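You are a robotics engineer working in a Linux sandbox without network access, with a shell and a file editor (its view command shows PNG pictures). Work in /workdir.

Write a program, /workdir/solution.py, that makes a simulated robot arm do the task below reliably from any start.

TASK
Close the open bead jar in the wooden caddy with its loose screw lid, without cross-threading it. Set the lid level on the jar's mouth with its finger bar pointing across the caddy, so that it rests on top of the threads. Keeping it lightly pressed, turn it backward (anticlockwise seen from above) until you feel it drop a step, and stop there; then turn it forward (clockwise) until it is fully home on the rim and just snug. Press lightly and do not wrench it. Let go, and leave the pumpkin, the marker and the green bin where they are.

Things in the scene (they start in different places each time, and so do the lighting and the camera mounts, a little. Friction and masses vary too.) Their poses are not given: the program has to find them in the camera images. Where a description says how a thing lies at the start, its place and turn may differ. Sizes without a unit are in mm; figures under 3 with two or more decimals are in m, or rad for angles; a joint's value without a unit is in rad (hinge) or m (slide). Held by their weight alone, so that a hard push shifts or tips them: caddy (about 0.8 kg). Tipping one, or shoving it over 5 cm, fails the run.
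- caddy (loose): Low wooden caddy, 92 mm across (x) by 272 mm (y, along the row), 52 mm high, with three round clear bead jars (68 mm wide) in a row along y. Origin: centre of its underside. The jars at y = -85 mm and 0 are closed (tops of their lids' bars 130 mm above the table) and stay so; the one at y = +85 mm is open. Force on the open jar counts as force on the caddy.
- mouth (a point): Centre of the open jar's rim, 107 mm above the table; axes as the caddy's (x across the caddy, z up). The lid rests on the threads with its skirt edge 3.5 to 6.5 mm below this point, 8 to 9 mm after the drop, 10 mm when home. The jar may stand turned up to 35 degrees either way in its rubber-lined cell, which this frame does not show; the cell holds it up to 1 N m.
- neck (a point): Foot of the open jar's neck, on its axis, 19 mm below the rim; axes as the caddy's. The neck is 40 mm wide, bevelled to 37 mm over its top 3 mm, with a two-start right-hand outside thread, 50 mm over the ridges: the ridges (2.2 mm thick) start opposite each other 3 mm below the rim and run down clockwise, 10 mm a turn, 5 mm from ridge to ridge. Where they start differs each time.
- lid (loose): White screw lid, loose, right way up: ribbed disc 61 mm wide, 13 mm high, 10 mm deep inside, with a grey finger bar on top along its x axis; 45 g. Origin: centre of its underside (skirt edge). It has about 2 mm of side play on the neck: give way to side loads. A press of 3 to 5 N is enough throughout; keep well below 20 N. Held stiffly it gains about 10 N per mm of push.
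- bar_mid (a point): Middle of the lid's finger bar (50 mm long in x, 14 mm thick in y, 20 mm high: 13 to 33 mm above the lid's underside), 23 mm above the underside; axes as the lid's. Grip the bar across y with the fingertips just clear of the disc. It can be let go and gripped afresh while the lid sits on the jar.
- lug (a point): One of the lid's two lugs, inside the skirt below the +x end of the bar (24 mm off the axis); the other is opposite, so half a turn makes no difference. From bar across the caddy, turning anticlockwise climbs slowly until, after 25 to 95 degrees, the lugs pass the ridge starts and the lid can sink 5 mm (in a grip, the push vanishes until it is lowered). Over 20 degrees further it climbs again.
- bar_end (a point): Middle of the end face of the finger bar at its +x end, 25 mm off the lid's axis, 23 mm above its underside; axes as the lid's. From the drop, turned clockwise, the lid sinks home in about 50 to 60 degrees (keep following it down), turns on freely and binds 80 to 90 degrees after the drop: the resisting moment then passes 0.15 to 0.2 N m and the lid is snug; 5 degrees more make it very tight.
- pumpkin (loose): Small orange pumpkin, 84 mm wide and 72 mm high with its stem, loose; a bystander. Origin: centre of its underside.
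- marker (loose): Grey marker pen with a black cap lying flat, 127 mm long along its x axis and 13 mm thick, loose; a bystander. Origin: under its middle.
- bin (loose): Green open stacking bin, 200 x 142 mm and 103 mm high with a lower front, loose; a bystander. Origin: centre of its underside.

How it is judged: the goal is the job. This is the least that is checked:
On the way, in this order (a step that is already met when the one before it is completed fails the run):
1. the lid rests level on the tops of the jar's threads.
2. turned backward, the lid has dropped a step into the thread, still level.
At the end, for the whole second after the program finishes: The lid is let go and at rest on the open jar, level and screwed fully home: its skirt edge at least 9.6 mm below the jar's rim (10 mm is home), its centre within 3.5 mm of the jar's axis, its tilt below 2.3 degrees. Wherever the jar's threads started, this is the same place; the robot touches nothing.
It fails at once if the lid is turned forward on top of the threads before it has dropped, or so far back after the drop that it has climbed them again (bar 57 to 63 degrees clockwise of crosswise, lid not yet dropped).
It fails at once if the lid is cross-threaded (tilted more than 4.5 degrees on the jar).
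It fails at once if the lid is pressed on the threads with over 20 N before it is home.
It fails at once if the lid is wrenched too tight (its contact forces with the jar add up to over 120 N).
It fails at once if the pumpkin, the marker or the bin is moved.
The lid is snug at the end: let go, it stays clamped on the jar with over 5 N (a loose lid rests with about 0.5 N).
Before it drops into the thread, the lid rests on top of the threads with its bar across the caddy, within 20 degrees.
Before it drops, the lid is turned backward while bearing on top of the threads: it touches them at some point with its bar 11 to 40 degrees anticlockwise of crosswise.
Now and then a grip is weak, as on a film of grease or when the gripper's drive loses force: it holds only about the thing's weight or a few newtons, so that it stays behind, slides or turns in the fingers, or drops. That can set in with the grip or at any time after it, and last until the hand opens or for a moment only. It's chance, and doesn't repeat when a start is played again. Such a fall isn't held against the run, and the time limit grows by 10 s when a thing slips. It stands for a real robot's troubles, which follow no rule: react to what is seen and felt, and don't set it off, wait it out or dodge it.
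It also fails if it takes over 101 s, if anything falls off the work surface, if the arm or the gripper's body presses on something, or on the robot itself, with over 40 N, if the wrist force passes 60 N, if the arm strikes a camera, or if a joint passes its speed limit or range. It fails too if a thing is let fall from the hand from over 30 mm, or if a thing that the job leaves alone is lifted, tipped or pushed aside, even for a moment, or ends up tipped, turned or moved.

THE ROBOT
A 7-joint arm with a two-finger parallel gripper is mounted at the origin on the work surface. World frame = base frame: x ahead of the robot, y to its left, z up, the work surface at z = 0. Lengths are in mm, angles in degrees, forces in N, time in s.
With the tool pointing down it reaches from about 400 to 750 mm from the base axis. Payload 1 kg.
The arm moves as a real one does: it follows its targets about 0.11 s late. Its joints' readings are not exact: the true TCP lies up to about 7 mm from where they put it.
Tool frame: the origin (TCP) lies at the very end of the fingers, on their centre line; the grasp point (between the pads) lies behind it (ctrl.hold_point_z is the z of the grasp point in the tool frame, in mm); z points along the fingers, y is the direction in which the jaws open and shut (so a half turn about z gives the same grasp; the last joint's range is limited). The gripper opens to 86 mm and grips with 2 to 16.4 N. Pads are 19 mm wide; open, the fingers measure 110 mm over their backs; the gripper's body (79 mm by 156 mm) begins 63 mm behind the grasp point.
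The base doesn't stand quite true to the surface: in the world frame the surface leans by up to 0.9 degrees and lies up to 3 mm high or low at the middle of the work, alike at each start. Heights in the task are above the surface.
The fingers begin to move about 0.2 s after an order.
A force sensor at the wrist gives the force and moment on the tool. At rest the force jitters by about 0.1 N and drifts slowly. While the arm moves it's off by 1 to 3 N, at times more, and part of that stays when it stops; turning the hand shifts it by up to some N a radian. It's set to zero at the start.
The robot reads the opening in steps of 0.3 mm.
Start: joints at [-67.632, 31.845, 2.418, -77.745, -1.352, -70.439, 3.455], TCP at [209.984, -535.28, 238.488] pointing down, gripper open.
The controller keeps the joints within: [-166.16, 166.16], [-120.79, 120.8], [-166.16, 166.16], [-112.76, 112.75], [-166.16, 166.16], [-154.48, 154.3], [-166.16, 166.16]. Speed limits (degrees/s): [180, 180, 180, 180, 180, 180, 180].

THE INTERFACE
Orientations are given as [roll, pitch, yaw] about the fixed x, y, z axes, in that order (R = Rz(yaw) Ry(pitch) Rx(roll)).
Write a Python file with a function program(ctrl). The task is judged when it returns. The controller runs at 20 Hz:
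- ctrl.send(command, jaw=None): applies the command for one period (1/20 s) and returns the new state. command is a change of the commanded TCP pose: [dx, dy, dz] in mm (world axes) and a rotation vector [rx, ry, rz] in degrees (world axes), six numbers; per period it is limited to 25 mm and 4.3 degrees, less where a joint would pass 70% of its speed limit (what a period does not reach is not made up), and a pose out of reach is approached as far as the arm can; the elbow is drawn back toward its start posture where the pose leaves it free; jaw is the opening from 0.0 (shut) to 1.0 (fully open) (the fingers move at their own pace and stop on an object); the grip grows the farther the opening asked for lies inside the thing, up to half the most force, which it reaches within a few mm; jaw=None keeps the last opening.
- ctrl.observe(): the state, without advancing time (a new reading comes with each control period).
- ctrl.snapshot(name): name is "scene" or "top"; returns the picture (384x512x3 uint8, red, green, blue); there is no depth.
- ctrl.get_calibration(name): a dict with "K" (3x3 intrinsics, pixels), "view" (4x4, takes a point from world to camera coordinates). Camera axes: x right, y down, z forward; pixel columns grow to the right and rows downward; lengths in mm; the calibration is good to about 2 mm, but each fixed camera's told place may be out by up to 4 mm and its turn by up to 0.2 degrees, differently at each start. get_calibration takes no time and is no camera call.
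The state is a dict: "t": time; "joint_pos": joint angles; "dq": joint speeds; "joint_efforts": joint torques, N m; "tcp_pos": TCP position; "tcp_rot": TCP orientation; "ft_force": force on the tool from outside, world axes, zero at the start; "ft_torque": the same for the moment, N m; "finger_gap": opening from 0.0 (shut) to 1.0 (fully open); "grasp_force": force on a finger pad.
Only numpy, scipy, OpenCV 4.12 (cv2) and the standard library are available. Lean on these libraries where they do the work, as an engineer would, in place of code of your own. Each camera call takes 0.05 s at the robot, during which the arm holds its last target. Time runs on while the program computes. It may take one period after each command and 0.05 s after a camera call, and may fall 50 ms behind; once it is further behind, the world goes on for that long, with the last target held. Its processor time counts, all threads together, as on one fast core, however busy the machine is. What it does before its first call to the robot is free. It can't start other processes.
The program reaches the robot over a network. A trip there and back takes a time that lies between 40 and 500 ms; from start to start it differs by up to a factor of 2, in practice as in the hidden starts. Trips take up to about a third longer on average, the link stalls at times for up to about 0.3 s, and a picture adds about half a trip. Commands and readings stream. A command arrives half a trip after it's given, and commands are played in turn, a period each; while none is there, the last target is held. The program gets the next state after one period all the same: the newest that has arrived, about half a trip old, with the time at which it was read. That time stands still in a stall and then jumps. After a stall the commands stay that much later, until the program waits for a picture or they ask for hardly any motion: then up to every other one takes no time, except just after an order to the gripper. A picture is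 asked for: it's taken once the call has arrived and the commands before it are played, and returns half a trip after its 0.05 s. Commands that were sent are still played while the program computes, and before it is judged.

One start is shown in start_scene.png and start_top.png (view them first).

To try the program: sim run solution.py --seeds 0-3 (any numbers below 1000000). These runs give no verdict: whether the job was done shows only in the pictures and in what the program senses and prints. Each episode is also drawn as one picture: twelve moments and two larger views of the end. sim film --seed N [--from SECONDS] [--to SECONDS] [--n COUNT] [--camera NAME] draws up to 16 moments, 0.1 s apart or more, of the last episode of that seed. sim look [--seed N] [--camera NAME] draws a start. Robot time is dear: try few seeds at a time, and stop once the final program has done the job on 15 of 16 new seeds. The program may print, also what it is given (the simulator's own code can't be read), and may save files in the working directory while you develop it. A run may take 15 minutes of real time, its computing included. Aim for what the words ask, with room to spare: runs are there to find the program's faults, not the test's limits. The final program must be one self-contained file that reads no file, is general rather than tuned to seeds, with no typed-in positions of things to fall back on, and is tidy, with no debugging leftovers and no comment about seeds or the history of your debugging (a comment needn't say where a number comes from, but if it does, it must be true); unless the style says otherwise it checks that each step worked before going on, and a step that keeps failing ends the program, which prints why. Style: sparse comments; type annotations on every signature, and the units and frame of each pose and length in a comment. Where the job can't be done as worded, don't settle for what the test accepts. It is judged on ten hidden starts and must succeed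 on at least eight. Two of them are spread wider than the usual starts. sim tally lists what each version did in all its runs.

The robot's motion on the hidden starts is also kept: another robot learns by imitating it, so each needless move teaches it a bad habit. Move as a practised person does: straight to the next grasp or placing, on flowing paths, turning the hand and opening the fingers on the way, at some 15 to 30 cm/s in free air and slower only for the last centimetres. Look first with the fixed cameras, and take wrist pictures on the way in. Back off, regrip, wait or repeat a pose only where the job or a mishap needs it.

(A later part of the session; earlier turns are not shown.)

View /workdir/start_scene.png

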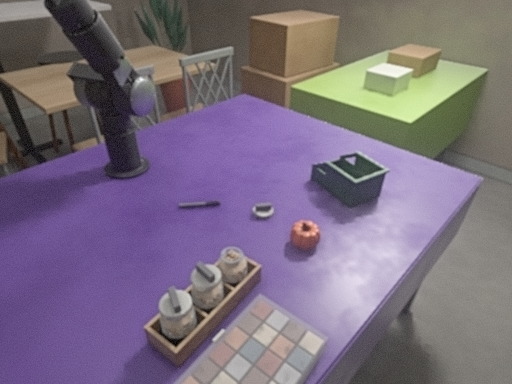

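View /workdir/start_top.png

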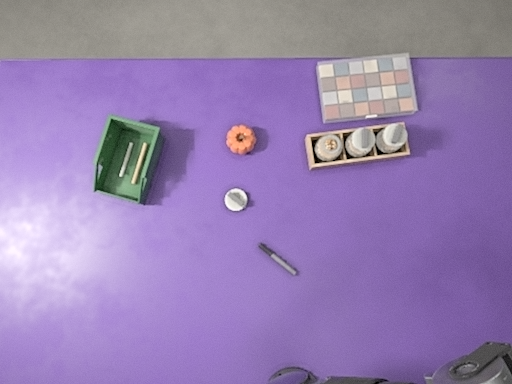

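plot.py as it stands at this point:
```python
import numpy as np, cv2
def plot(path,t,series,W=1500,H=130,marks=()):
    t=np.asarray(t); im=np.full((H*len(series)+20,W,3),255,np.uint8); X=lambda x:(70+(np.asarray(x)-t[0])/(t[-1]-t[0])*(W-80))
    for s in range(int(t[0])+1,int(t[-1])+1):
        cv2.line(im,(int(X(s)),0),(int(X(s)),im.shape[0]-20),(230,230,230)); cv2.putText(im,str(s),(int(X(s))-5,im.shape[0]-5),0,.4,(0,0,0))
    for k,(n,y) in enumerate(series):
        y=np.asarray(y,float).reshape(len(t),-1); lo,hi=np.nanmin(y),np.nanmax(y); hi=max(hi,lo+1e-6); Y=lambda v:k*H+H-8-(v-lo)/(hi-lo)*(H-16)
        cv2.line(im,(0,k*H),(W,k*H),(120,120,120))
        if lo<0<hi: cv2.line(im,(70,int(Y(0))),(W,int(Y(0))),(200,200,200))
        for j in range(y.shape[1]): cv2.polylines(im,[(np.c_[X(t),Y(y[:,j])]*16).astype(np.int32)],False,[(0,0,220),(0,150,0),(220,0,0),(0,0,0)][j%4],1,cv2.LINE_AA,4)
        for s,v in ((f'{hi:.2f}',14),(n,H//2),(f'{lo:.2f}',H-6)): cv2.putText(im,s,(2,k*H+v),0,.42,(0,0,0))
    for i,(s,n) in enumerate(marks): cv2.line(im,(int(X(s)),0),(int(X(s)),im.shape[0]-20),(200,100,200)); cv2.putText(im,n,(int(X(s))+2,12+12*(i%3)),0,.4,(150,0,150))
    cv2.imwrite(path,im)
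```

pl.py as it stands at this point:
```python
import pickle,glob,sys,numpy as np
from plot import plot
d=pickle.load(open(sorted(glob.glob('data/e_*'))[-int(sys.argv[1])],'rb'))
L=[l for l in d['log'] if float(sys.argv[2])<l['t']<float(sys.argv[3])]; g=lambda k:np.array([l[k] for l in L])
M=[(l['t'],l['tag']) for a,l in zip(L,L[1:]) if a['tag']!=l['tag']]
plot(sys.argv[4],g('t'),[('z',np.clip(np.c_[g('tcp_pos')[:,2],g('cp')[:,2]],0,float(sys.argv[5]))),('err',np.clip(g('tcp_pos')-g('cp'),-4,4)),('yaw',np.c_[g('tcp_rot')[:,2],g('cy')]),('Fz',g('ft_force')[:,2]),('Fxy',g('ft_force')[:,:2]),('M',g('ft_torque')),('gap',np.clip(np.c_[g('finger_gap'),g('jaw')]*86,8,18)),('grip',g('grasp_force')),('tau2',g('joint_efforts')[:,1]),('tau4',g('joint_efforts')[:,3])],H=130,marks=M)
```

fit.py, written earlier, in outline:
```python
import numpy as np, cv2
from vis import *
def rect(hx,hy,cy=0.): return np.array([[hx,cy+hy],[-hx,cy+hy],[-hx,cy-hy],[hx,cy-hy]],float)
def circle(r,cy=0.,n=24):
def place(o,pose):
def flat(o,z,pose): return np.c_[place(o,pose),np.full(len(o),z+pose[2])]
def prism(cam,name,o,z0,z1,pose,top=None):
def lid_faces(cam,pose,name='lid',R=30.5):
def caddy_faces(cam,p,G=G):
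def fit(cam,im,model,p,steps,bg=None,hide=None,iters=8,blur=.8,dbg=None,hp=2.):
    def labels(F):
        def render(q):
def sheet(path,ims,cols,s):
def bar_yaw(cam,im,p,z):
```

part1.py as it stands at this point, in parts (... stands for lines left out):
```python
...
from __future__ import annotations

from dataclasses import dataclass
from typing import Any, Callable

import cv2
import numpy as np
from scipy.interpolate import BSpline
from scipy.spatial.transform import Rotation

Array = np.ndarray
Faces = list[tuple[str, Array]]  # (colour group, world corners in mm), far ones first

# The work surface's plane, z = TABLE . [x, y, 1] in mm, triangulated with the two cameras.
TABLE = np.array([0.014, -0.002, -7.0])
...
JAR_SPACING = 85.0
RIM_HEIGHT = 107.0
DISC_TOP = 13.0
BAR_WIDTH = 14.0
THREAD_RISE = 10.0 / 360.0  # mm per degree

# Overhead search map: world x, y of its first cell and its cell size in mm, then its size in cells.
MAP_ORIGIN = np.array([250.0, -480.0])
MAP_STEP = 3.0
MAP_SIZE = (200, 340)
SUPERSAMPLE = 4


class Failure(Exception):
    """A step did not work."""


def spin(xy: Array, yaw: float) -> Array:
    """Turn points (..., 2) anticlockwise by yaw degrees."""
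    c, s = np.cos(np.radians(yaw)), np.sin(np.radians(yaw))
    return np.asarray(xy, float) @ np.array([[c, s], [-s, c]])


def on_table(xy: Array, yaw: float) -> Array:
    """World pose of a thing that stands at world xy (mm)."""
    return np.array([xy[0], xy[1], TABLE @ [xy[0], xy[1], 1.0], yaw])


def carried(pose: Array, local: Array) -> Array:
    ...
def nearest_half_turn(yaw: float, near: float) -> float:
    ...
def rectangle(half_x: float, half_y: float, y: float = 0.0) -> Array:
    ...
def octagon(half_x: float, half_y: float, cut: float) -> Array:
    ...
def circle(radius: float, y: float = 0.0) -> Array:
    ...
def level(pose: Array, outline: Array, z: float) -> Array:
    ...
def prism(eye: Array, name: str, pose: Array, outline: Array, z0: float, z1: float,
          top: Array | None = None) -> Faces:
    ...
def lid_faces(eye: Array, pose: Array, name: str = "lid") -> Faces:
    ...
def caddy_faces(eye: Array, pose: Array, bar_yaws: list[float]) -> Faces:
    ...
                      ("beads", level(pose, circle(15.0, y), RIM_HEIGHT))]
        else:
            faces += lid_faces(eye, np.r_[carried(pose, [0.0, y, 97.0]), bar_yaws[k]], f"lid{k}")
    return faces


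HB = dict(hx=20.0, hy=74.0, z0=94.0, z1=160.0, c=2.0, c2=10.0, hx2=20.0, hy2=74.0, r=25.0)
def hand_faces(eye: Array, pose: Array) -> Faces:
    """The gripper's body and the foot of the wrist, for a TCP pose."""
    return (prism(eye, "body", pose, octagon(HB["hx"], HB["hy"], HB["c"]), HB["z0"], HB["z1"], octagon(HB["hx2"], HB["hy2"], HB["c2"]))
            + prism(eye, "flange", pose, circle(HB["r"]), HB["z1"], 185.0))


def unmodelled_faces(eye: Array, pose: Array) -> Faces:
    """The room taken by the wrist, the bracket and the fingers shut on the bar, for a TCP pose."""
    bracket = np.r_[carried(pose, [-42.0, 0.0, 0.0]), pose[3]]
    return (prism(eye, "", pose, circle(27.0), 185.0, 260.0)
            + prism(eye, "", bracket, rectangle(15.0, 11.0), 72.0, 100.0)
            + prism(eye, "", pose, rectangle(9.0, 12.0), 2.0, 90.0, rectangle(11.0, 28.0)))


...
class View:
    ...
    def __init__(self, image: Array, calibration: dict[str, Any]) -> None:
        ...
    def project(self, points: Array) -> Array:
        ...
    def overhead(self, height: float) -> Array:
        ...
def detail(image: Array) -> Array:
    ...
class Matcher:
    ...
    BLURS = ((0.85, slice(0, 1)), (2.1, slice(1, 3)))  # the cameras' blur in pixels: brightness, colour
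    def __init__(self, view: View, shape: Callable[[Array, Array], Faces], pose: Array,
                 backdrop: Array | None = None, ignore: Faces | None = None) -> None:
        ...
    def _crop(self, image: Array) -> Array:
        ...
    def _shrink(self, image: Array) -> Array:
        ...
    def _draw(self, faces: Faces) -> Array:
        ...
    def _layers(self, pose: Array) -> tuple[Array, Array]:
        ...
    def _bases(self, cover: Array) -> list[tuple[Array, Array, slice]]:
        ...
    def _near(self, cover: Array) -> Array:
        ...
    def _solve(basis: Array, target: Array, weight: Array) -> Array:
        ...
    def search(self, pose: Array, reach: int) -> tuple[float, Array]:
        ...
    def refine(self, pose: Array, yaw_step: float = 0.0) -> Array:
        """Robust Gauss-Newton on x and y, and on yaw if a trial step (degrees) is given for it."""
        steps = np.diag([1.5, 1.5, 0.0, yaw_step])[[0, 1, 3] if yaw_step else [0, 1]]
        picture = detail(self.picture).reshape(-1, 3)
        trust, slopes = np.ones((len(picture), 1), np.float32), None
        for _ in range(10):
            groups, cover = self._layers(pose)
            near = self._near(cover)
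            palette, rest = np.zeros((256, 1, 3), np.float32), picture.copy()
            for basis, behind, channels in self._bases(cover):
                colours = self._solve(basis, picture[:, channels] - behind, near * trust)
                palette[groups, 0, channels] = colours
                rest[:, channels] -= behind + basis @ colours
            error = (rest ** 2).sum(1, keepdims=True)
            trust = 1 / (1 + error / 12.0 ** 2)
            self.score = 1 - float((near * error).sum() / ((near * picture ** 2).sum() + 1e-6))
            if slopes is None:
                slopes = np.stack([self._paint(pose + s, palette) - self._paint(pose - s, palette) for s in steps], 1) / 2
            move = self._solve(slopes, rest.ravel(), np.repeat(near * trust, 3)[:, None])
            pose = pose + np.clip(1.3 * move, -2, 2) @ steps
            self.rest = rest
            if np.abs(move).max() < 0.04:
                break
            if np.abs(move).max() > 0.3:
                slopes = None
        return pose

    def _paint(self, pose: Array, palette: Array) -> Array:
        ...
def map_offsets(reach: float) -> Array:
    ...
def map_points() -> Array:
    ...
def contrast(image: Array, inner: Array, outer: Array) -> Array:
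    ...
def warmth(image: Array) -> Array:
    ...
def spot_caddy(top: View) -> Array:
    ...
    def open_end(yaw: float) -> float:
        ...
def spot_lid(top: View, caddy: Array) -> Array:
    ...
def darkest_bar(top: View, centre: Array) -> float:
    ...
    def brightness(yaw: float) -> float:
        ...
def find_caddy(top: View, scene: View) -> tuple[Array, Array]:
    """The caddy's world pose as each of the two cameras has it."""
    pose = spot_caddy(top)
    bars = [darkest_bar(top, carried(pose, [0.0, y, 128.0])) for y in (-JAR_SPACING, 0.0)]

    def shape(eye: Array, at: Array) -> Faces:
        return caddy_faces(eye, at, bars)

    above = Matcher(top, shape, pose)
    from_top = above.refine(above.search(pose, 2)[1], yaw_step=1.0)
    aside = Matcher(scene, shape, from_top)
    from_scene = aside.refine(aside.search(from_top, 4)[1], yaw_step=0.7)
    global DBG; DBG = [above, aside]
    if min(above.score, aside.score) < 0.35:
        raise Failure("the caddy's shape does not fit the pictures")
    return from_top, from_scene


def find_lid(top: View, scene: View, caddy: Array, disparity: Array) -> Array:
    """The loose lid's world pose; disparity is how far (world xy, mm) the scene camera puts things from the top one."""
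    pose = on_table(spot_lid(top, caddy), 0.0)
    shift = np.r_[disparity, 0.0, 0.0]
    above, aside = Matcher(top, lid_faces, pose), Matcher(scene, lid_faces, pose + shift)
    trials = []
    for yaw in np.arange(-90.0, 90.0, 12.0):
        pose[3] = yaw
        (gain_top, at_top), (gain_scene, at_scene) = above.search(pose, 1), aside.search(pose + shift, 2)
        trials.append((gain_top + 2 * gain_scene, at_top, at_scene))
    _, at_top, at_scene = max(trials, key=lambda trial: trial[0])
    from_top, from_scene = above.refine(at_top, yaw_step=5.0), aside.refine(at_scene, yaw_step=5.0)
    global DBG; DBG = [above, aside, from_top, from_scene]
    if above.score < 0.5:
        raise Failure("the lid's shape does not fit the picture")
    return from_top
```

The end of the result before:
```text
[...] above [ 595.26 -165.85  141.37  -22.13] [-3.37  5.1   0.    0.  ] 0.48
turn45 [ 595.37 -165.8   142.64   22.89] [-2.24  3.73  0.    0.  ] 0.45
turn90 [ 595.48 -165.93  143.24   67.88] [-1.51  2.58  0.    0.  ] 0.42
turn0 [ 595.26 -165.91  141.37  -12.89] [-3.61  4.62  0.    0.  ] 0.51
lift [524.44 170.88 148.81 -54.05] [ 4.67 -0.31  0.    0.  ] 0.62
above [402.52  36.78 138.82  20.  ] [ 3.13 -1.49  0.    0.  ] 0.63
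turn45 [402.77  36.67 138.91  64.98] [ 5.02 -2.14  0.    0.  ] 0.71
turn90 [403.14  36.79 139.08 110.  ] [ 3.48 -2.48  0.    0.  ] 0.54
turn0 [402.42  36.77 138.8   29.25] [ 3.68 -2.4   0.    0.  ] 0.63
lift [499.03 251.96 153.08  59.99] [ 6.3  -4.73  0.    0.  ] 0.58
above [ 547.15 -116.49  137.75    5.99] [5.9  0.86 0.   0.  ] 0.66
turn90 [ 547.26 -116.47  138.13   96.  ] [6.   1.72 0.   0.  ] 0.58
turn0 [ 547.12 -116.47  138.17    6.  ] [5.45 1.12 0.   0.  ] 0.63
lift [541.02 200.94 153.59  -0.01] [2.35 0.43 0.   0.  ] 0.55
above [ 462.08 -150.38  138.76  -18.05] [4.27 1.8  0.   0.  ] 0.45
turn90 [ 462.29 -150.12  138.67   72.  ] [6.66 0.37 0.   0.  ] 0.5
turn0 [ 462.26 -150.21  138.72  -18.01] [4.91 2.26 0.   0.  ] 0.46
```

```bash
cd /workdir; python3 - <<'E'
s=open('part1.py').read()
a=s.index("HB = dict"); b=s.index("def unmodelled_faces")
s=s[:a]+'''def hand_faces(eye: Array, pose: Array) -> Faces:
    """The gripper's body and the foot of the wrist, for a TCP pose."""
    return (prism(eye, "body", pose, octagon(17.5, 73.0, 6.5), 92.0, 160.0, octagon(20.0, 74.0, 7.0))
            + prism(eye, "flange", pose, circle(23.0), 160.0, 185.0))


'''+s[b:]
s=s.replace("    global DBG; DBG = [above, aside]\n","").replace("    global DBG; DBG = [above, aside, from_top, from_scene]\n","").replace("            self.rest = rest\n","")
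s=s.replace('''def find_lid(top: View, scene: View, caddy: Array, disparity: Array) -> Array:
    """The loose lid's world pose; disparity is how far (world xy, mm) the scene camera puts things from the top one."""
    pose = on_table(spot_lid(top, caddy), 0.0)
    shift = np.r_[disparity, 0.0, 0.0]
''','''def find_lid(top: View, scene: View, caddy: Array, disparity: Array) -> Array:
    """The loose lid's world pose; the scene camera puts things disparity (world xy, mm) from where the top one does."""
    pose = on_table(spot_lid(top, caddy), 0.0)
    shift = np.r_[disparity, 0.0, 0.0]
''').replace('''    return from_top
''','''    share = 0.3 if aside.score > 0.6 else 0.0
    return from_top + share * (from_scene - from_top)
''')
s=s.replace("from scipy.interpolate import BSpline","from scipy.interpolate import BPoly")
s=s.replace('''SUPERSAMPLE = 4
''','''SUPERSAMPLE = 4

PERIOD = 0.05  # s
START = np.array([209.984, -535.28, 238.488, -68.58])  # the commanded TCP pose at the start
FULL_GAP = 86.0  # mm between the pads
OPEN_GAP = 36.0
CRUISE = 290.0  # mm/s
TURN_RATE = 70.0  # degrees/s in free air
ACCELERATION = 600.0  # mm/s^2
HOVER = 30.0  # mm from the rim up to the carried lid
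PRESS = 3.5  # N
SNUG = 0.18  # N m
''')
s+='''

@dataclass
class Survey:
    """What the fixed cameras show with the arm out of the way."""
    lid: Array  # world pose
    mouth: Array  # world pose, from both cameras
    mouth_in_scene: Array  # world pose as the scene camera has it
    bin_cells: Array  # world xy (mm) of what looks green from above
    backdrop: Array  # the scene picture without the loose lid


def survey(top: View, scene: View) -> Survey:
    from_top, from_scene = find_caddy(top, scene)
    disparity = (from_scene - from_top)[:2]
    lid = find_lid(top, scene, from_top, disparity)
    mouths = [np.r_[carried(pose, [0.0, JAR_SPACING, RIM_HEIGHT]), pose[3]] for pose in (from_top, from_scene)]
    image = top.overhead(90.0)
    green = image[..., 1] > 1.15 * image[..., [0, 2]].max(2) + 5
    room = np.vstack([level(lid + np.r_[disparity, 0.0, 0.0], circle(40.0), z) for z in (-15.0, 25.0)])
    hole = np.zeros(scene.image.shape[:2], np.uint8)
    cv2.fillConvexPoly(hole, cv2.convexHull(np.int32(np.round(scene.project(room)))), 1)
    jar = np.vstack([level(mouths[1], circle(25.0), z) for z in (-20.0, 0.0)])
    cv2.fillConvexPoly(hole, cv2.convexHull(np.int32(np.round(scene.project(jar)))), 0)
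    backdrop = cv2.inpaint(np.ascontiguousarray(scene.image), hole, 3, cv2.INPAINT_TELEA)
    return Survey(lid, 0.7 * mouths[0] + 0.3 * mouths[1], mouths[1], map_points()[green], backdrop)


def sight_held_lid(scene: View, backdrop: Array, hand: Array, reach: float) -> tuple[Array, Array]:
    """World poses of the lid and the TCP as the scene camera has them; the lid's underside is reach mm below the TCP."""
    hand = Matcher(scene, hand_faces, hand, backdrop).search(hand, 6)[1]
    hidden = unmodelled_faces(scene.eye, hand)
    body = Matcher(scene, hand_faces, hand, backdrop, hidden)
    hand = body.refine(hand)
    lid = np.r_[carried(hand, [0.0, 0.0, -reach]), hand[3]]
    disc = Matcher(scene, lid_faces, lid, backdrop, hidden)
    lid = disc.refine(disc.search(lid, 4)[1])
    print("scores", body.score, disc.score)
    if disc.score < 0.25:
        raise Slip("the lid does not show where the hand should hold it")
    return lid, hand


# ---------------------------------------------------------------- motion

class Arm:
    """The robot with its hand square to the work surface."""

    def __init__(self, ctrl: Any) -> None:
        self.ctrl = ctrl
        self.target = START.copy()  # commanded TCP pose
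        self.lean = 0.0  # how much of the surface's lean the hand has taken on, 0 to 1
        self.opening = FULL_GAP  # commanded, mm
        self.state = ctrl.observe()
        self.wrenches: list[Array] = []  # raw [fx, fy, fz, mz], world axes
        self.zero = np.zeros(4)
        self.bias_sums = np.array([0.0, 1e-3], complex)

    @property
    def pose(self) -> Array:
        """The TCP's pose as read."""
        yaw = self.target[3] + (self.state["tcp_rot"][2] - self.target[3] + 180.0) % 360.0 - 180.0
        return np.r_[self.state["tcp_pos"], yaw]

    @property
    def gap(self) -> float:
        return FULL_GAP * self.state["finger_gap"]

    def _phase(self) -> complex:
        return np.exp(1j * np.radians(self.pose[3])) - np.exp(1j * np.radians(START[3]))

    def wrench(self, count: int = 2) -> Array:
        """[fx, fy, fz, mz] on the hand in world axes, over the last readings, less the bias that turns with the hand."""
        side = self.bias_sums[0] / self.bias_sums[1] * self._phase()
        return np.mean(self.wrenches[-count:], 0) - [side.real, side.imag, 0.0, 0.0] - self.zero

    def tare(self) -> None:
        self.zero = self.zero + self.wrench(8)

    def learn_bias(self) -> None:
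        """Count the newest reading as one taken in free air."""
        phase = self._phase()
        self.bias_sums += [np.conj(phase) * complex(*self.wrenches[-1][:2]), abs(phase) ** 2]

    def _attitude(self) -> Rotation:
        return (Rotation.from_rotvec(self.lean * np.array([TABLE[1], -TABLE[0], 0.0]))
                * Rotation.from_euler("z", self.target[3], degrees=True))

    def step(self, pose: Array) -> None:
        """Command a TCP pose for one period."""
        shift, before = pose[:3] - self.target[:3], self._attitude()
        self.target, self.lean = np.array(pose, float), min(1.0, self.lean + 0.03)
        turn = (self._attitude() * before.inv()).as_rotvec(degrees=True)
        self.state = self.ctrl.send(np.r_[shift, turn], self.opening / FULL_GAP)
        self.wrenches.append(np.r_[self.state["ft_force"], self.state["ft_torque"][2]])

    def hold(self, seconds: float, until: Callable[[], bool] = lambda: False) -> bool:
        for _ in range(round(seconds / PERIOD)):
            self.step(self.target)
            if until():
                return True
        return False

    def sweep(self, *poses: Array, end_speed: float = 0.0, watch: Callable[[], None] = lambda: None) -> None:
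        """Flow through free air along a Bezier curve of TCP poses, laid out in polar form to keep clear of the base."""
        x, y, z, yaw = np.array([self.target, *poses]).T
        curve = BPoly(np.c_[np.hypot(x, y), np.arctan2(y, x), z, yaw][:, None], [0.0, 1.0])
        radius, bearing, z, yaw = curve(np.linspace(0.0, 1.0, 400)).T
        path = np.c_[radius * np.cos(bearing), radius * np.sin(bearing), z, yaw]
        pieces = np.diff(path, axis=0)
        lengths = np.maximum(np.linalg.norm(pieces[:, :3], axis=1), np.abs(pieces[:, 3]) * CRUISE / TURN_RATE)
        along = np.r_[0.0, np.cumsum(lengths)]
        done, speed = 0.0, 0.0
        while done < along[-1]:
            braking = np.sqrt(end_speed ** 2 + 1.2 * ACCELERATION * (along[-1] - done))
            speed = min(CRUISE, speed + ACCELERATION * PERIOD, braking)
            done += speed * PERIOD
            self.step(np.array([np.interp(done, along, column) for column in path.T]))
            self.learn_bias()
            watch()

    def look(self, camera: str) -> View:
        image = self.ctrl.snapshot(camera)
        self.state = self.ctrl.observe()
        return View(image, self.ctrl.get_calibration(camera))


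def raised(pose: Array, height: float) -> Array:
    """The pose moved by height (mm) along the surface's normal."""
    return np.r_[carried(pose, [0.0, 0.0, height]), pose[3]]


# ---------------------------------------------------------------- the job

@dataclass
class Grasp:
    """How the lid was taken."""
    pose: Array  # TCP pose as read
    reach: float  # mm from the TCP down to the lid's underside
    height_error: float  # mm by which the arm reads the surface higher than TABLE has it


def grasp_yaw(arm: Arm, seen: Survey) -> float:
    """The hand's world yaw on the bar: least turning, unless that hangs the bracket over the bin."""
    def cost(yaw: float) -> float:
        bracket = seen.lid[:2] + spin([-45.0, 0.0], yaw)
        blocked = np.count_nonzero(np.linalg.norm(seen.bin_cells - bracket, axis=1) < 24.0) > 3
        return abs(yaw - arm.target[3]) + abs(yaw - nearest_half_turn(seen.mouth[3], 0.0)) + 1000.0 * blocked

    return min((yaw for yaw in seen.lid[3] + np.array([-180.0, 0.0, 180.0]) if -130.0 < yaw < 170.0), key=cost)


def take_lid(arm: Arm, seen: Survey) -> Grasp:
    """Come down astride the bar, feel the disc with the fingertips and grip just clear of it."""
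    disc = raised(np.r_[seen.lid[:3], grasp_yaw(arm, seen)], DISC_TOP)
    above = raised(disc, 190.0)
    arm.opening = OPEN_GAP
    arm.sweep(above, above, raised(disc, 32.0), end_speed=60.0)
    arm.tare()
    while arm.wrench()[2] < 1.5 or arm.state["grasp_force"] < 0.4:
        left = arm.target[2] - disc[2]
        if left < -10.0:
            raise Failure("the fingertips did not find the lid's disc")
        if arm.wrench()[2] > 5.0:
            break
        arm.step(raised(arm.target, -PERIOD * np.clip(6.0 * (left - 7.0), 6.0, 60.0)))
    touch = arm.pose
    print("touch", touch - disc)
    if touch[2] - disc[2] > 12.0:
        raise Failure("the fingers met something above the lid's disc")
    arm.step(np.r_[arm.target[:2], touch[2] + 2.5, arm.target[3]])
    arm.hold(0.1)
    arm.opening = 0.0
    arm.hold(2.0, lambda: arm.gap < BAR_WIDTH + 1.0 and arm.state["grasp_force"] > 5.0)
    if abs(arm.gap - BAR_WIDTH) > 2.0:
        raise Slip(f"the fingers shut to {arm.gap:.1f} mm, not on the bar")
    return Grasp(arm.pose, DISC_TOP + arm.pose[2] - touch[2], touch[2] - disc[2])


class Screwing:
    """The gripped lid over and on the jar: turned about its own axis, giving way to side loads."""

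    def __init__(self, arm: Arm, grasp: Grasp, seen: Survey) -> None:
        self.arm = arm
        self.rim = seen.mouth[2] + grasp.height_error + grasp.reach  # TCP z (mm, as read) with the skirt at the rim
        self.crosswise = arm.target[3]
        hand = arm.pose
        lid, seen_hand = sight_held_lid(arm.look("scene"), seen.backdrop, arm.pose - [0, 0, grasp.height_error, 0],
                                        grasp.reach)
        hand = (hand + arm.pose) / 2
        along, across = spin(lid[:2] - carried(seen_hand, [0.0, 0.0, -grasp.reach])[:2], -hand[3])
        self.offset = np.array([along, 0.0])  # the lid's axis from the TCP: mm, along and across the bar
        correction = seen.mouth_in_scene[:2] - raised(lid, self.rim - hand[2])[:2]
        self.axis = raised(hand, self.rim - hand[2])[:2] + correction + spin(self.offset, hand[3])  # world xy, mm
        self.speed = 0.0  # degrees/s
        print("inhand", along, across, "corr", correction, "reach", grasp.reach, "hand", seen_hand - hand)

    @property
    def depth(self) -> float:
        """The skirt's edge below the rim, mm."""
        return self.rim - self.arm.pose[2]

    @property
    def angle(self) -> float:
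        """The bar anticlockwise of crosswise, degrees."""
        return self.arm.pose[3] - self.crosswise

    def _pose(self, z: float, yaw: float) -> Array:
        return np.r_[self.axis - spin(self.offset, yaw), z, yaw]

    def _step(self, sink: float, speed: float) -> None:
        """One period at a sinking speed (mm/s) and a turning speed (degrees/s), following the thread's slope."""
        arm = self.arm
        if arm.gap < BAR_WIDTH - 4.0:
            raise Slip("the lid has left the fingers")
        side = arm.wrench(4)[:2]
        size = np.linalg.norm(side) + 1e-9
        self.axis += side / size * np.clip(0.8 * (size - 1.2), 0.0, 3.0) * PERIOD
        self.speed += np.clip(speed - self.speed, -5.0, 5.0)
        arm.step(self._pose(arm.target[2] - sink * PERIOD, arm.target[3] + self.speed * PERIOD))

    def _press(self, speed: float, slope: float = THREAD_RISE) -> None:
        """One period of pressing lightly; the turning waits whenever the push is gone."""
        force = self.arm.wrench()[2]
        sink = np.interp(force, [0.5, 1.5, PRESS, 8.0, 15.0], [3.5, 0.8, 0.0, -1.5, -5.0])
        self._step(sink - slope * self.speed, speed * np.interp(force, [0.8, 2.0], [0.0, 1.0]))

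    def set_down(self) -> None:
        arm = self.arm
        near = self._pose(self.rim + 5.0, self.crosswise)
        arm.sweep(raised(near, 10.0), near, end_speed=15.0)
        for _ in range(6):
            self._step(8.0, 0.0)
        arm.tare()
        while arm.wrench()[2] < 1.2:
            if self.depth > 11.0:
                raise Failure("the lid met no threads")
            self._step(3.5, 0.0)
        print("seat", self.depth)
        if self.depth < 2.0:
            raise Failure("the lid stands on the rim")

    def turn_back(self) -> float:
        """Turn anticlockwise until the lid has dropped; give the angle at which it did."""
        tops, edge = [self.depth], 0.0
        while True:
            self._press(18.0)
            sunk = self.depth + THREAD_RISE * self.angle - np.median(tops)
            bearing = self.arm.wrench()[2] > 1.5
            if bearing and sunk > 3.3:
                print("drop", edge, self.angle, sunk, self.depth)
                return edge
            if bearing and sunk < 1.5:
                tops.append(self.depth + THREAD_RISE * self.angle)
                edge = self.angle
            if sunk > 9.0 or self.angle > 105.0:
                raise Failure("the lid did not drop into the thread")

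    def screw_home(self, drop: float) -> None:
        arm, running = self.arm, []
        while True:
            turned = drop - self.angle
            self._press(-np.interp(turned, [58.0, 72.0], [25.0, 7.0]), THREAD_RISE * (turned < 50.0))
            moment = arm.wrench(3)[3]
            if turned < 66.0:
                running.append(moment)
            moment -= np.median(running[-15:])
            if moment > SNUG:
                break
            if turned > 120.0:
                raise Failure("the lid does not bind")
        print("snug", turned, moment, self.depth, arm.gap)
        if turned < 60.0:
            raise Failure("the lid binds before it is home")


def let_go(arm: Arm) -> None:
    arm.opening = OPEN_GAP
    arm.hold(1.5, lambda: arm.gap > BAR_WIDTH + 6.0)
    arm.sweep(raised(arm.target, 60.0))


def close_jar(arm: Arm) -> None:
    seen = survey(arm.look("top"), arm.look("scene"))
    grasp = take_lid(arm, seen)
    hover = raised(seen.mouth, HOVER + grasp.reach + grasp.height_error)
    hover[3] = nearest_half_turn(hover[3], 0.0)
    above = raised(arm.target, hover[2] - arm.target[2] + 5.0)
    arm.sweep(above, above, hover)
    arm.hold(0.3)
    lid = Screwing(arm, grasp, seen)
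    lid.set_down()
    lid.screw_home(lid.turn_back())
    let_go(arm)


def program(ctrl: Any) -> None:
    try:
        close_jar(Arm(ctrl))
    except Failure as why:
        print(f"Stopped: {why}.")
'''
s=s.replace('''def spin(''','''class Slip(Failure):
    """The lid is not in the fingers as it should be."""


def spin(''',1)
open('solution.py','w').write(s)
E
cat > mkdev.py <<'E'
import sys
s=open('solution.py').read()
s+='''

_program=program
def program(ctrl):
    import pickle,time,sys,traceback
    np.set_printoptions(precision=2,suppress=True)
    log=[];pics=[];cal={n:ctrl.get_calibration(n) for n in ('top','scene')}
    def tag():
        f=sys._getframe(2)
        while f.f_code.co_name in ('step','hold','_step','_press','look','_give','_advance'): f=f.f_back
        return f.f_code.co_name
    class Px:
        observe=staticmethod(ctrl.observe); get_calibration=staticmethod(ctrl.get_calibration)
        def send(s,c,j=None):
            st=ctrl.send(c,j); a=sys._getframe(1).f_locals['self']
            log.append(dict(st,cp=a.target[:3].copy(),cy=a.target[3],jaw=j,tag=tag(),w=a.wrench(1) if a.wrenches else np.zeros(4))); return st
        def snapshot(s,n):
            im=ctrl.snapshot(n); pics.append(dict(name=n,im=im,s=ctrl.observe())); return im
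    try: _program(Px())
    except Exception: traceback.print_exc(file=sys.stdout)
    f=f'data/r_{time.time_ns()}.pkl'; print(f); pickle.dump(dict(log=log,pics=pics,cal=cal),open(f,'wb'))
'''
if len(sys.argv)>1: s+=open(sys.argv[1]).read()
open('dev.py','w').write(s)
E
cat > run.sh <<'E'
#!/bin/bash
python3 mkdev.py $2; sim run dev.py --seeds $1 > last.log; grep -v drawn last.log | sed 's/(forces smoothed.*limit)//'
python3 - <<'P'
import re,os
for l in open('last.log'):
    m=re.match(r'seed (\d+)',l)
    if m: s=int(m[1])
    m=re.search(r'(data/r_\d+.pkl)',l)
    if m: os.rename(m[1],f'data/run{s}.pkl')
P
tail -2 last.log
E
chmod +x run.sh
cat > pl.py <<'E'
import pickle,glob,sys,numpy as np
from plot import plot
d=pickle.load(open(f'data/run{sys.argv[1]}.pkl','rb')); A=d['log']
t0=float(sys.argv[2]) if len(sys.argv)>2 else next(l['t'] for l in A if l['tag']=='set_down')
t1=float(sys.argv[3]) if len(sys.argv)>3 else max(l['t'] for l in A if l['tag']!='sweep')
L=[l for l in A if t0<l['t']<t1]; g=lambda k:np.array([l[k] for l in L])
M=[(l['t'],l['tag']) for a,l in zip(L,L[1:]) if a['tag']!=l['tag']]; z0=g('cp')[:,2].min()
plot(f'pics/p{sys.argv[1]}.png',g('t'),[('z',np.clip(np.c_[g('tcp_pos')[:,2],g('cp')[:,2]],0,z0+16)),('xy',np.clip(np.c_[g('tcp_pos')[:,:2],g('cp')[:,:2]]-np.tile(g('cp')[5,:2],2),-12,12)),('yaw',np.c_[g('tcp_rot')[:,2],g('cy')]),('Fz',g('w')[:,2]),('Fxy',g('w')[:,:2]),('Mxy',g('ft_torque')[:,:2]-g('ft_torque')[:8,:2].mean(0)),('Mz',g('w')[:,3]),('gap,grip',np.c_[np.clip(g('finger_gap')*86,0,18),g('grasp_force')]),('tau2',g('joint_efforts')[:,1])],W=1300,H=115,marks=M)
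E
./run.sh 2-3; python3 pl.py 2; python3 pl.py 3
```

```text
seed 2: ran (37.77 s, 0.82 s of it while the program computed)
  peaks : {'wrist_N': 15.96, 'joint_speed': 0.34}
  printed:
    touch [-0.    0.03  2.84 -0.01]
    scores 0.4034767150878906 0.6684135794639587
    inhand -1.7684881940972799 2.8880854158432427 corr [-0.71 -6.7 ] reach 13.856910177118337 hand [-1.82  4.72 -3.   -0.04]
    seat 5.289150013340674
    drop 26.665458282923936 85.28480200040548 3.411286258530481 6.928271976375626
    Stopped: the lid does not bind.
    data/r_1799226054284732310.pkl
seed 3: ran (14.05 s, 0.72 s of it while the program computed)
  peaks : {'wrist_N': 6.27, 'joint_speed': 0.48}
  printed:
    touch [0.14 0.08 2.93 0.  ]
    scores 0.6068059802055359 0.562130481004715
    inhand 0.43561216717640977 0.16544992648218146 corr [ 3.41 -1.96] reach 12.929860779299025 hand [-2.8   2.69 -2.34  0.02]
    seat 0.7836261162194802
    Stopped: the lid stands on the rim.
    data/r_1799226019125874375.pkl
2 run
seed 3 drawn, picture: /workdir/pics/film_23_3.png
2 run
```

View /workdir/pics/p2.png

View /workdir/pics/film_23_2.png

```bash
cd /workdir; cat > th.py <<'E'
import pickle,sys,numpy as np,cv2
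import solution as P
from fit import sheet
np.set_printoptions(precision=2,suppress=True,linewidth=220)
ims=[]; ref=P.Matcher.refine
def refine(m,*a,**k):
    p=ref(m,*a,**k); I=cv2.resize(cv2.cvtColor(m.picture.astype(np.uint8),cv2.COLOR_YCrCb2RGB),None,fx=8,fy=8,interpolation=cv2.INTER_CUBIC)
    L=cv2.resize(m._draw(m.shape(m.view.eye,p)),None,fx=2,fy=2,interpolation=0); J=I.copy(); J[(L!=np.roll(L,1,0))|(L!=np.roll(L,1,1))]=(255,255,0)
    J[cv2.resize(m.keep,None,fx=8,fy=8,interpolation=0)<.5]//=2
    m.im=np.hstack([I,J]); P.last=m; return p
P.Matcher.refine=refine
for s in sys.argv[1:]:
    d=pickle.load(open(f'data/run{s}.pkl','rb')); V=[P.View(p['im'],d['cal'][p['name']]) for p in d['pics']]
    seen=P.survey(V[0],V[1]); st=d['pics'][2]['s']; hand=np.r_[st['tcp_pos'],st['tcp_rot'][2]]-[0,0,2.9,0]
    print(s,seen.mouth,seen.mouth_in_scene,P.sight_held_lid(V[2],seen.backdrop,hand,13.5)); ims.append(P.last.im)
sheet('pics/z.png',ims,2,1)
E
python3 th.py 2 3; python3 pl.py 2 4 9; mv pics/p2.png pics/p.png
```

View /workdir/pics/z.png

View /workdir/pics/p.png

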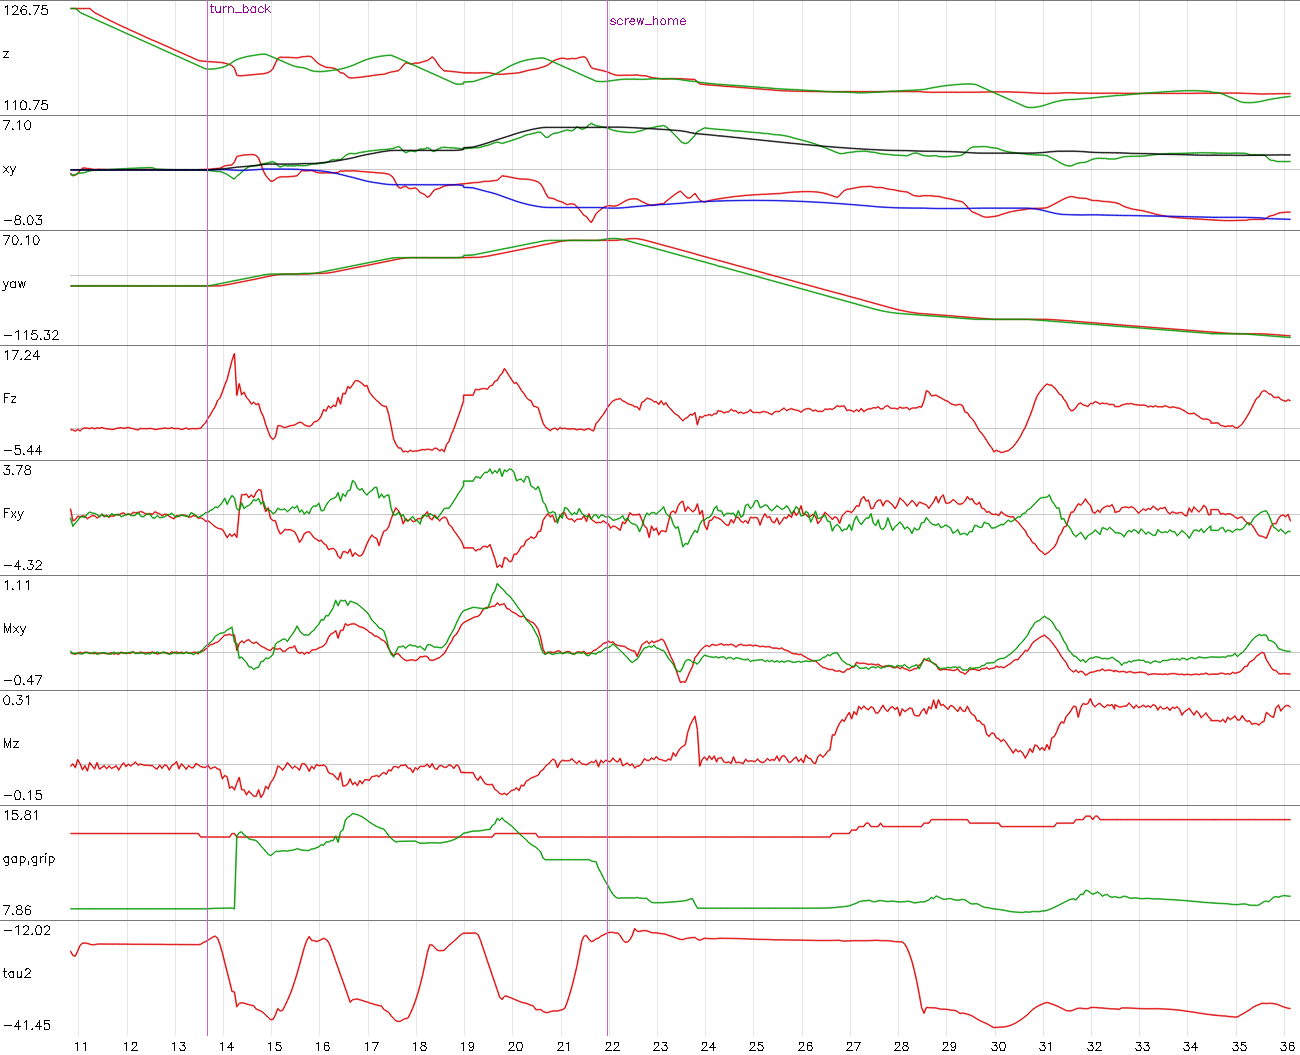

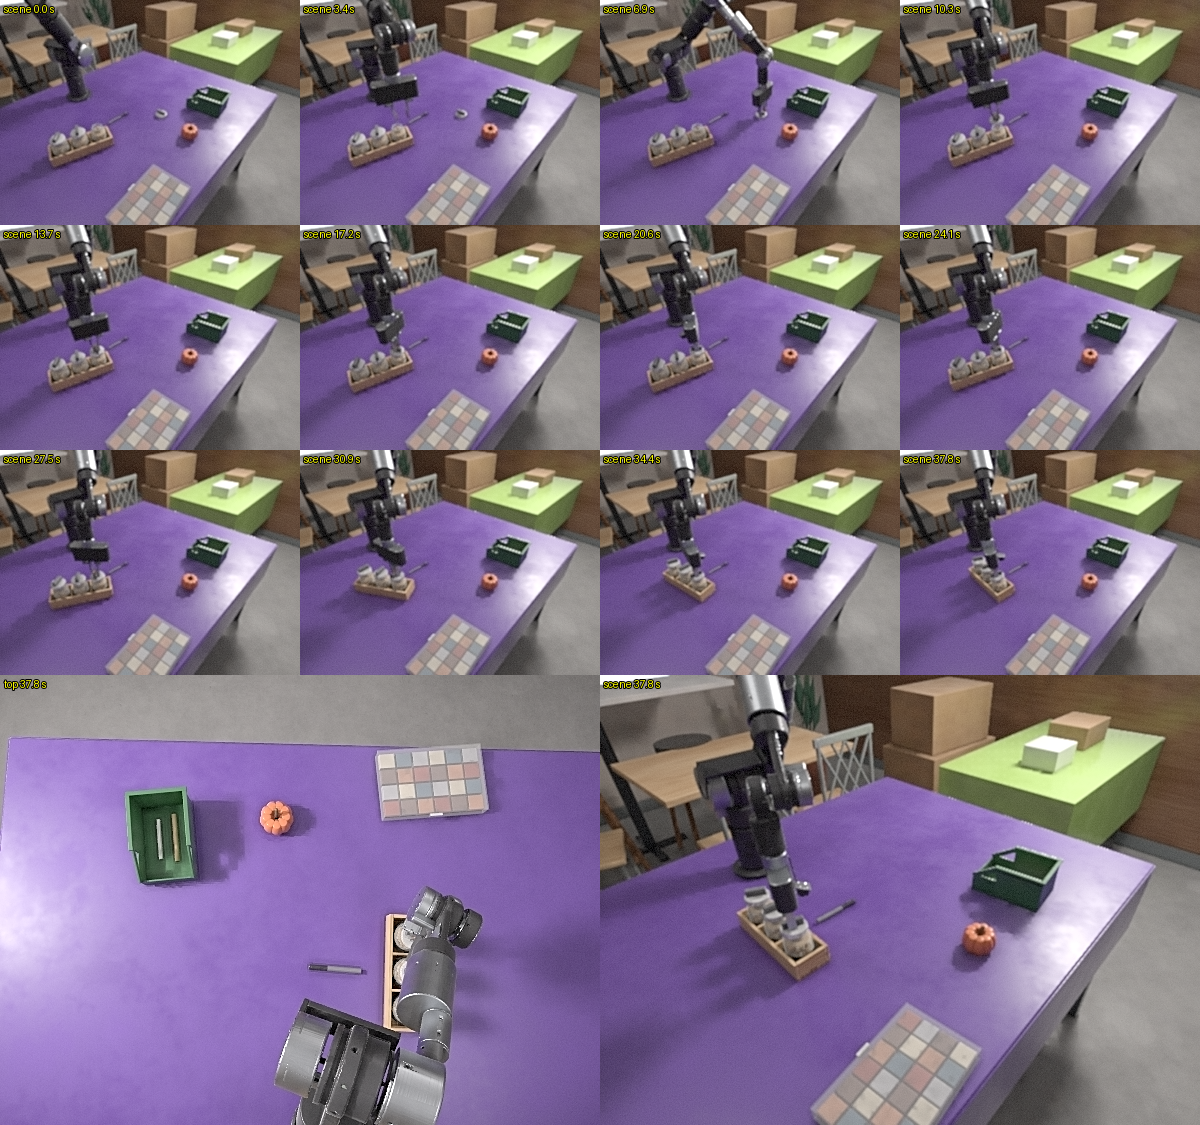

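```text
scores 0.4037471413612366 0.6642554402351379
2 [ 461.34 -154.04  106.79  -18.75] [ 458.25 -152.62  106.79  -18.66] (array([ 459.75, -146.81,  137.19,  -18.8 ]), array([ 459.05, -149.11,  150.69,  -18.8 ]))
scores 0.60847207903862 0.5664115250110626
3 [ 552.32 -118.55  107.94    3.75] [ 552.57 -116.7   107.94    3.73] (array([ 548.56, -114.52,  139.48,    3.73]), array([ 548.21, -114.86,  152.98,    3.73]))
```

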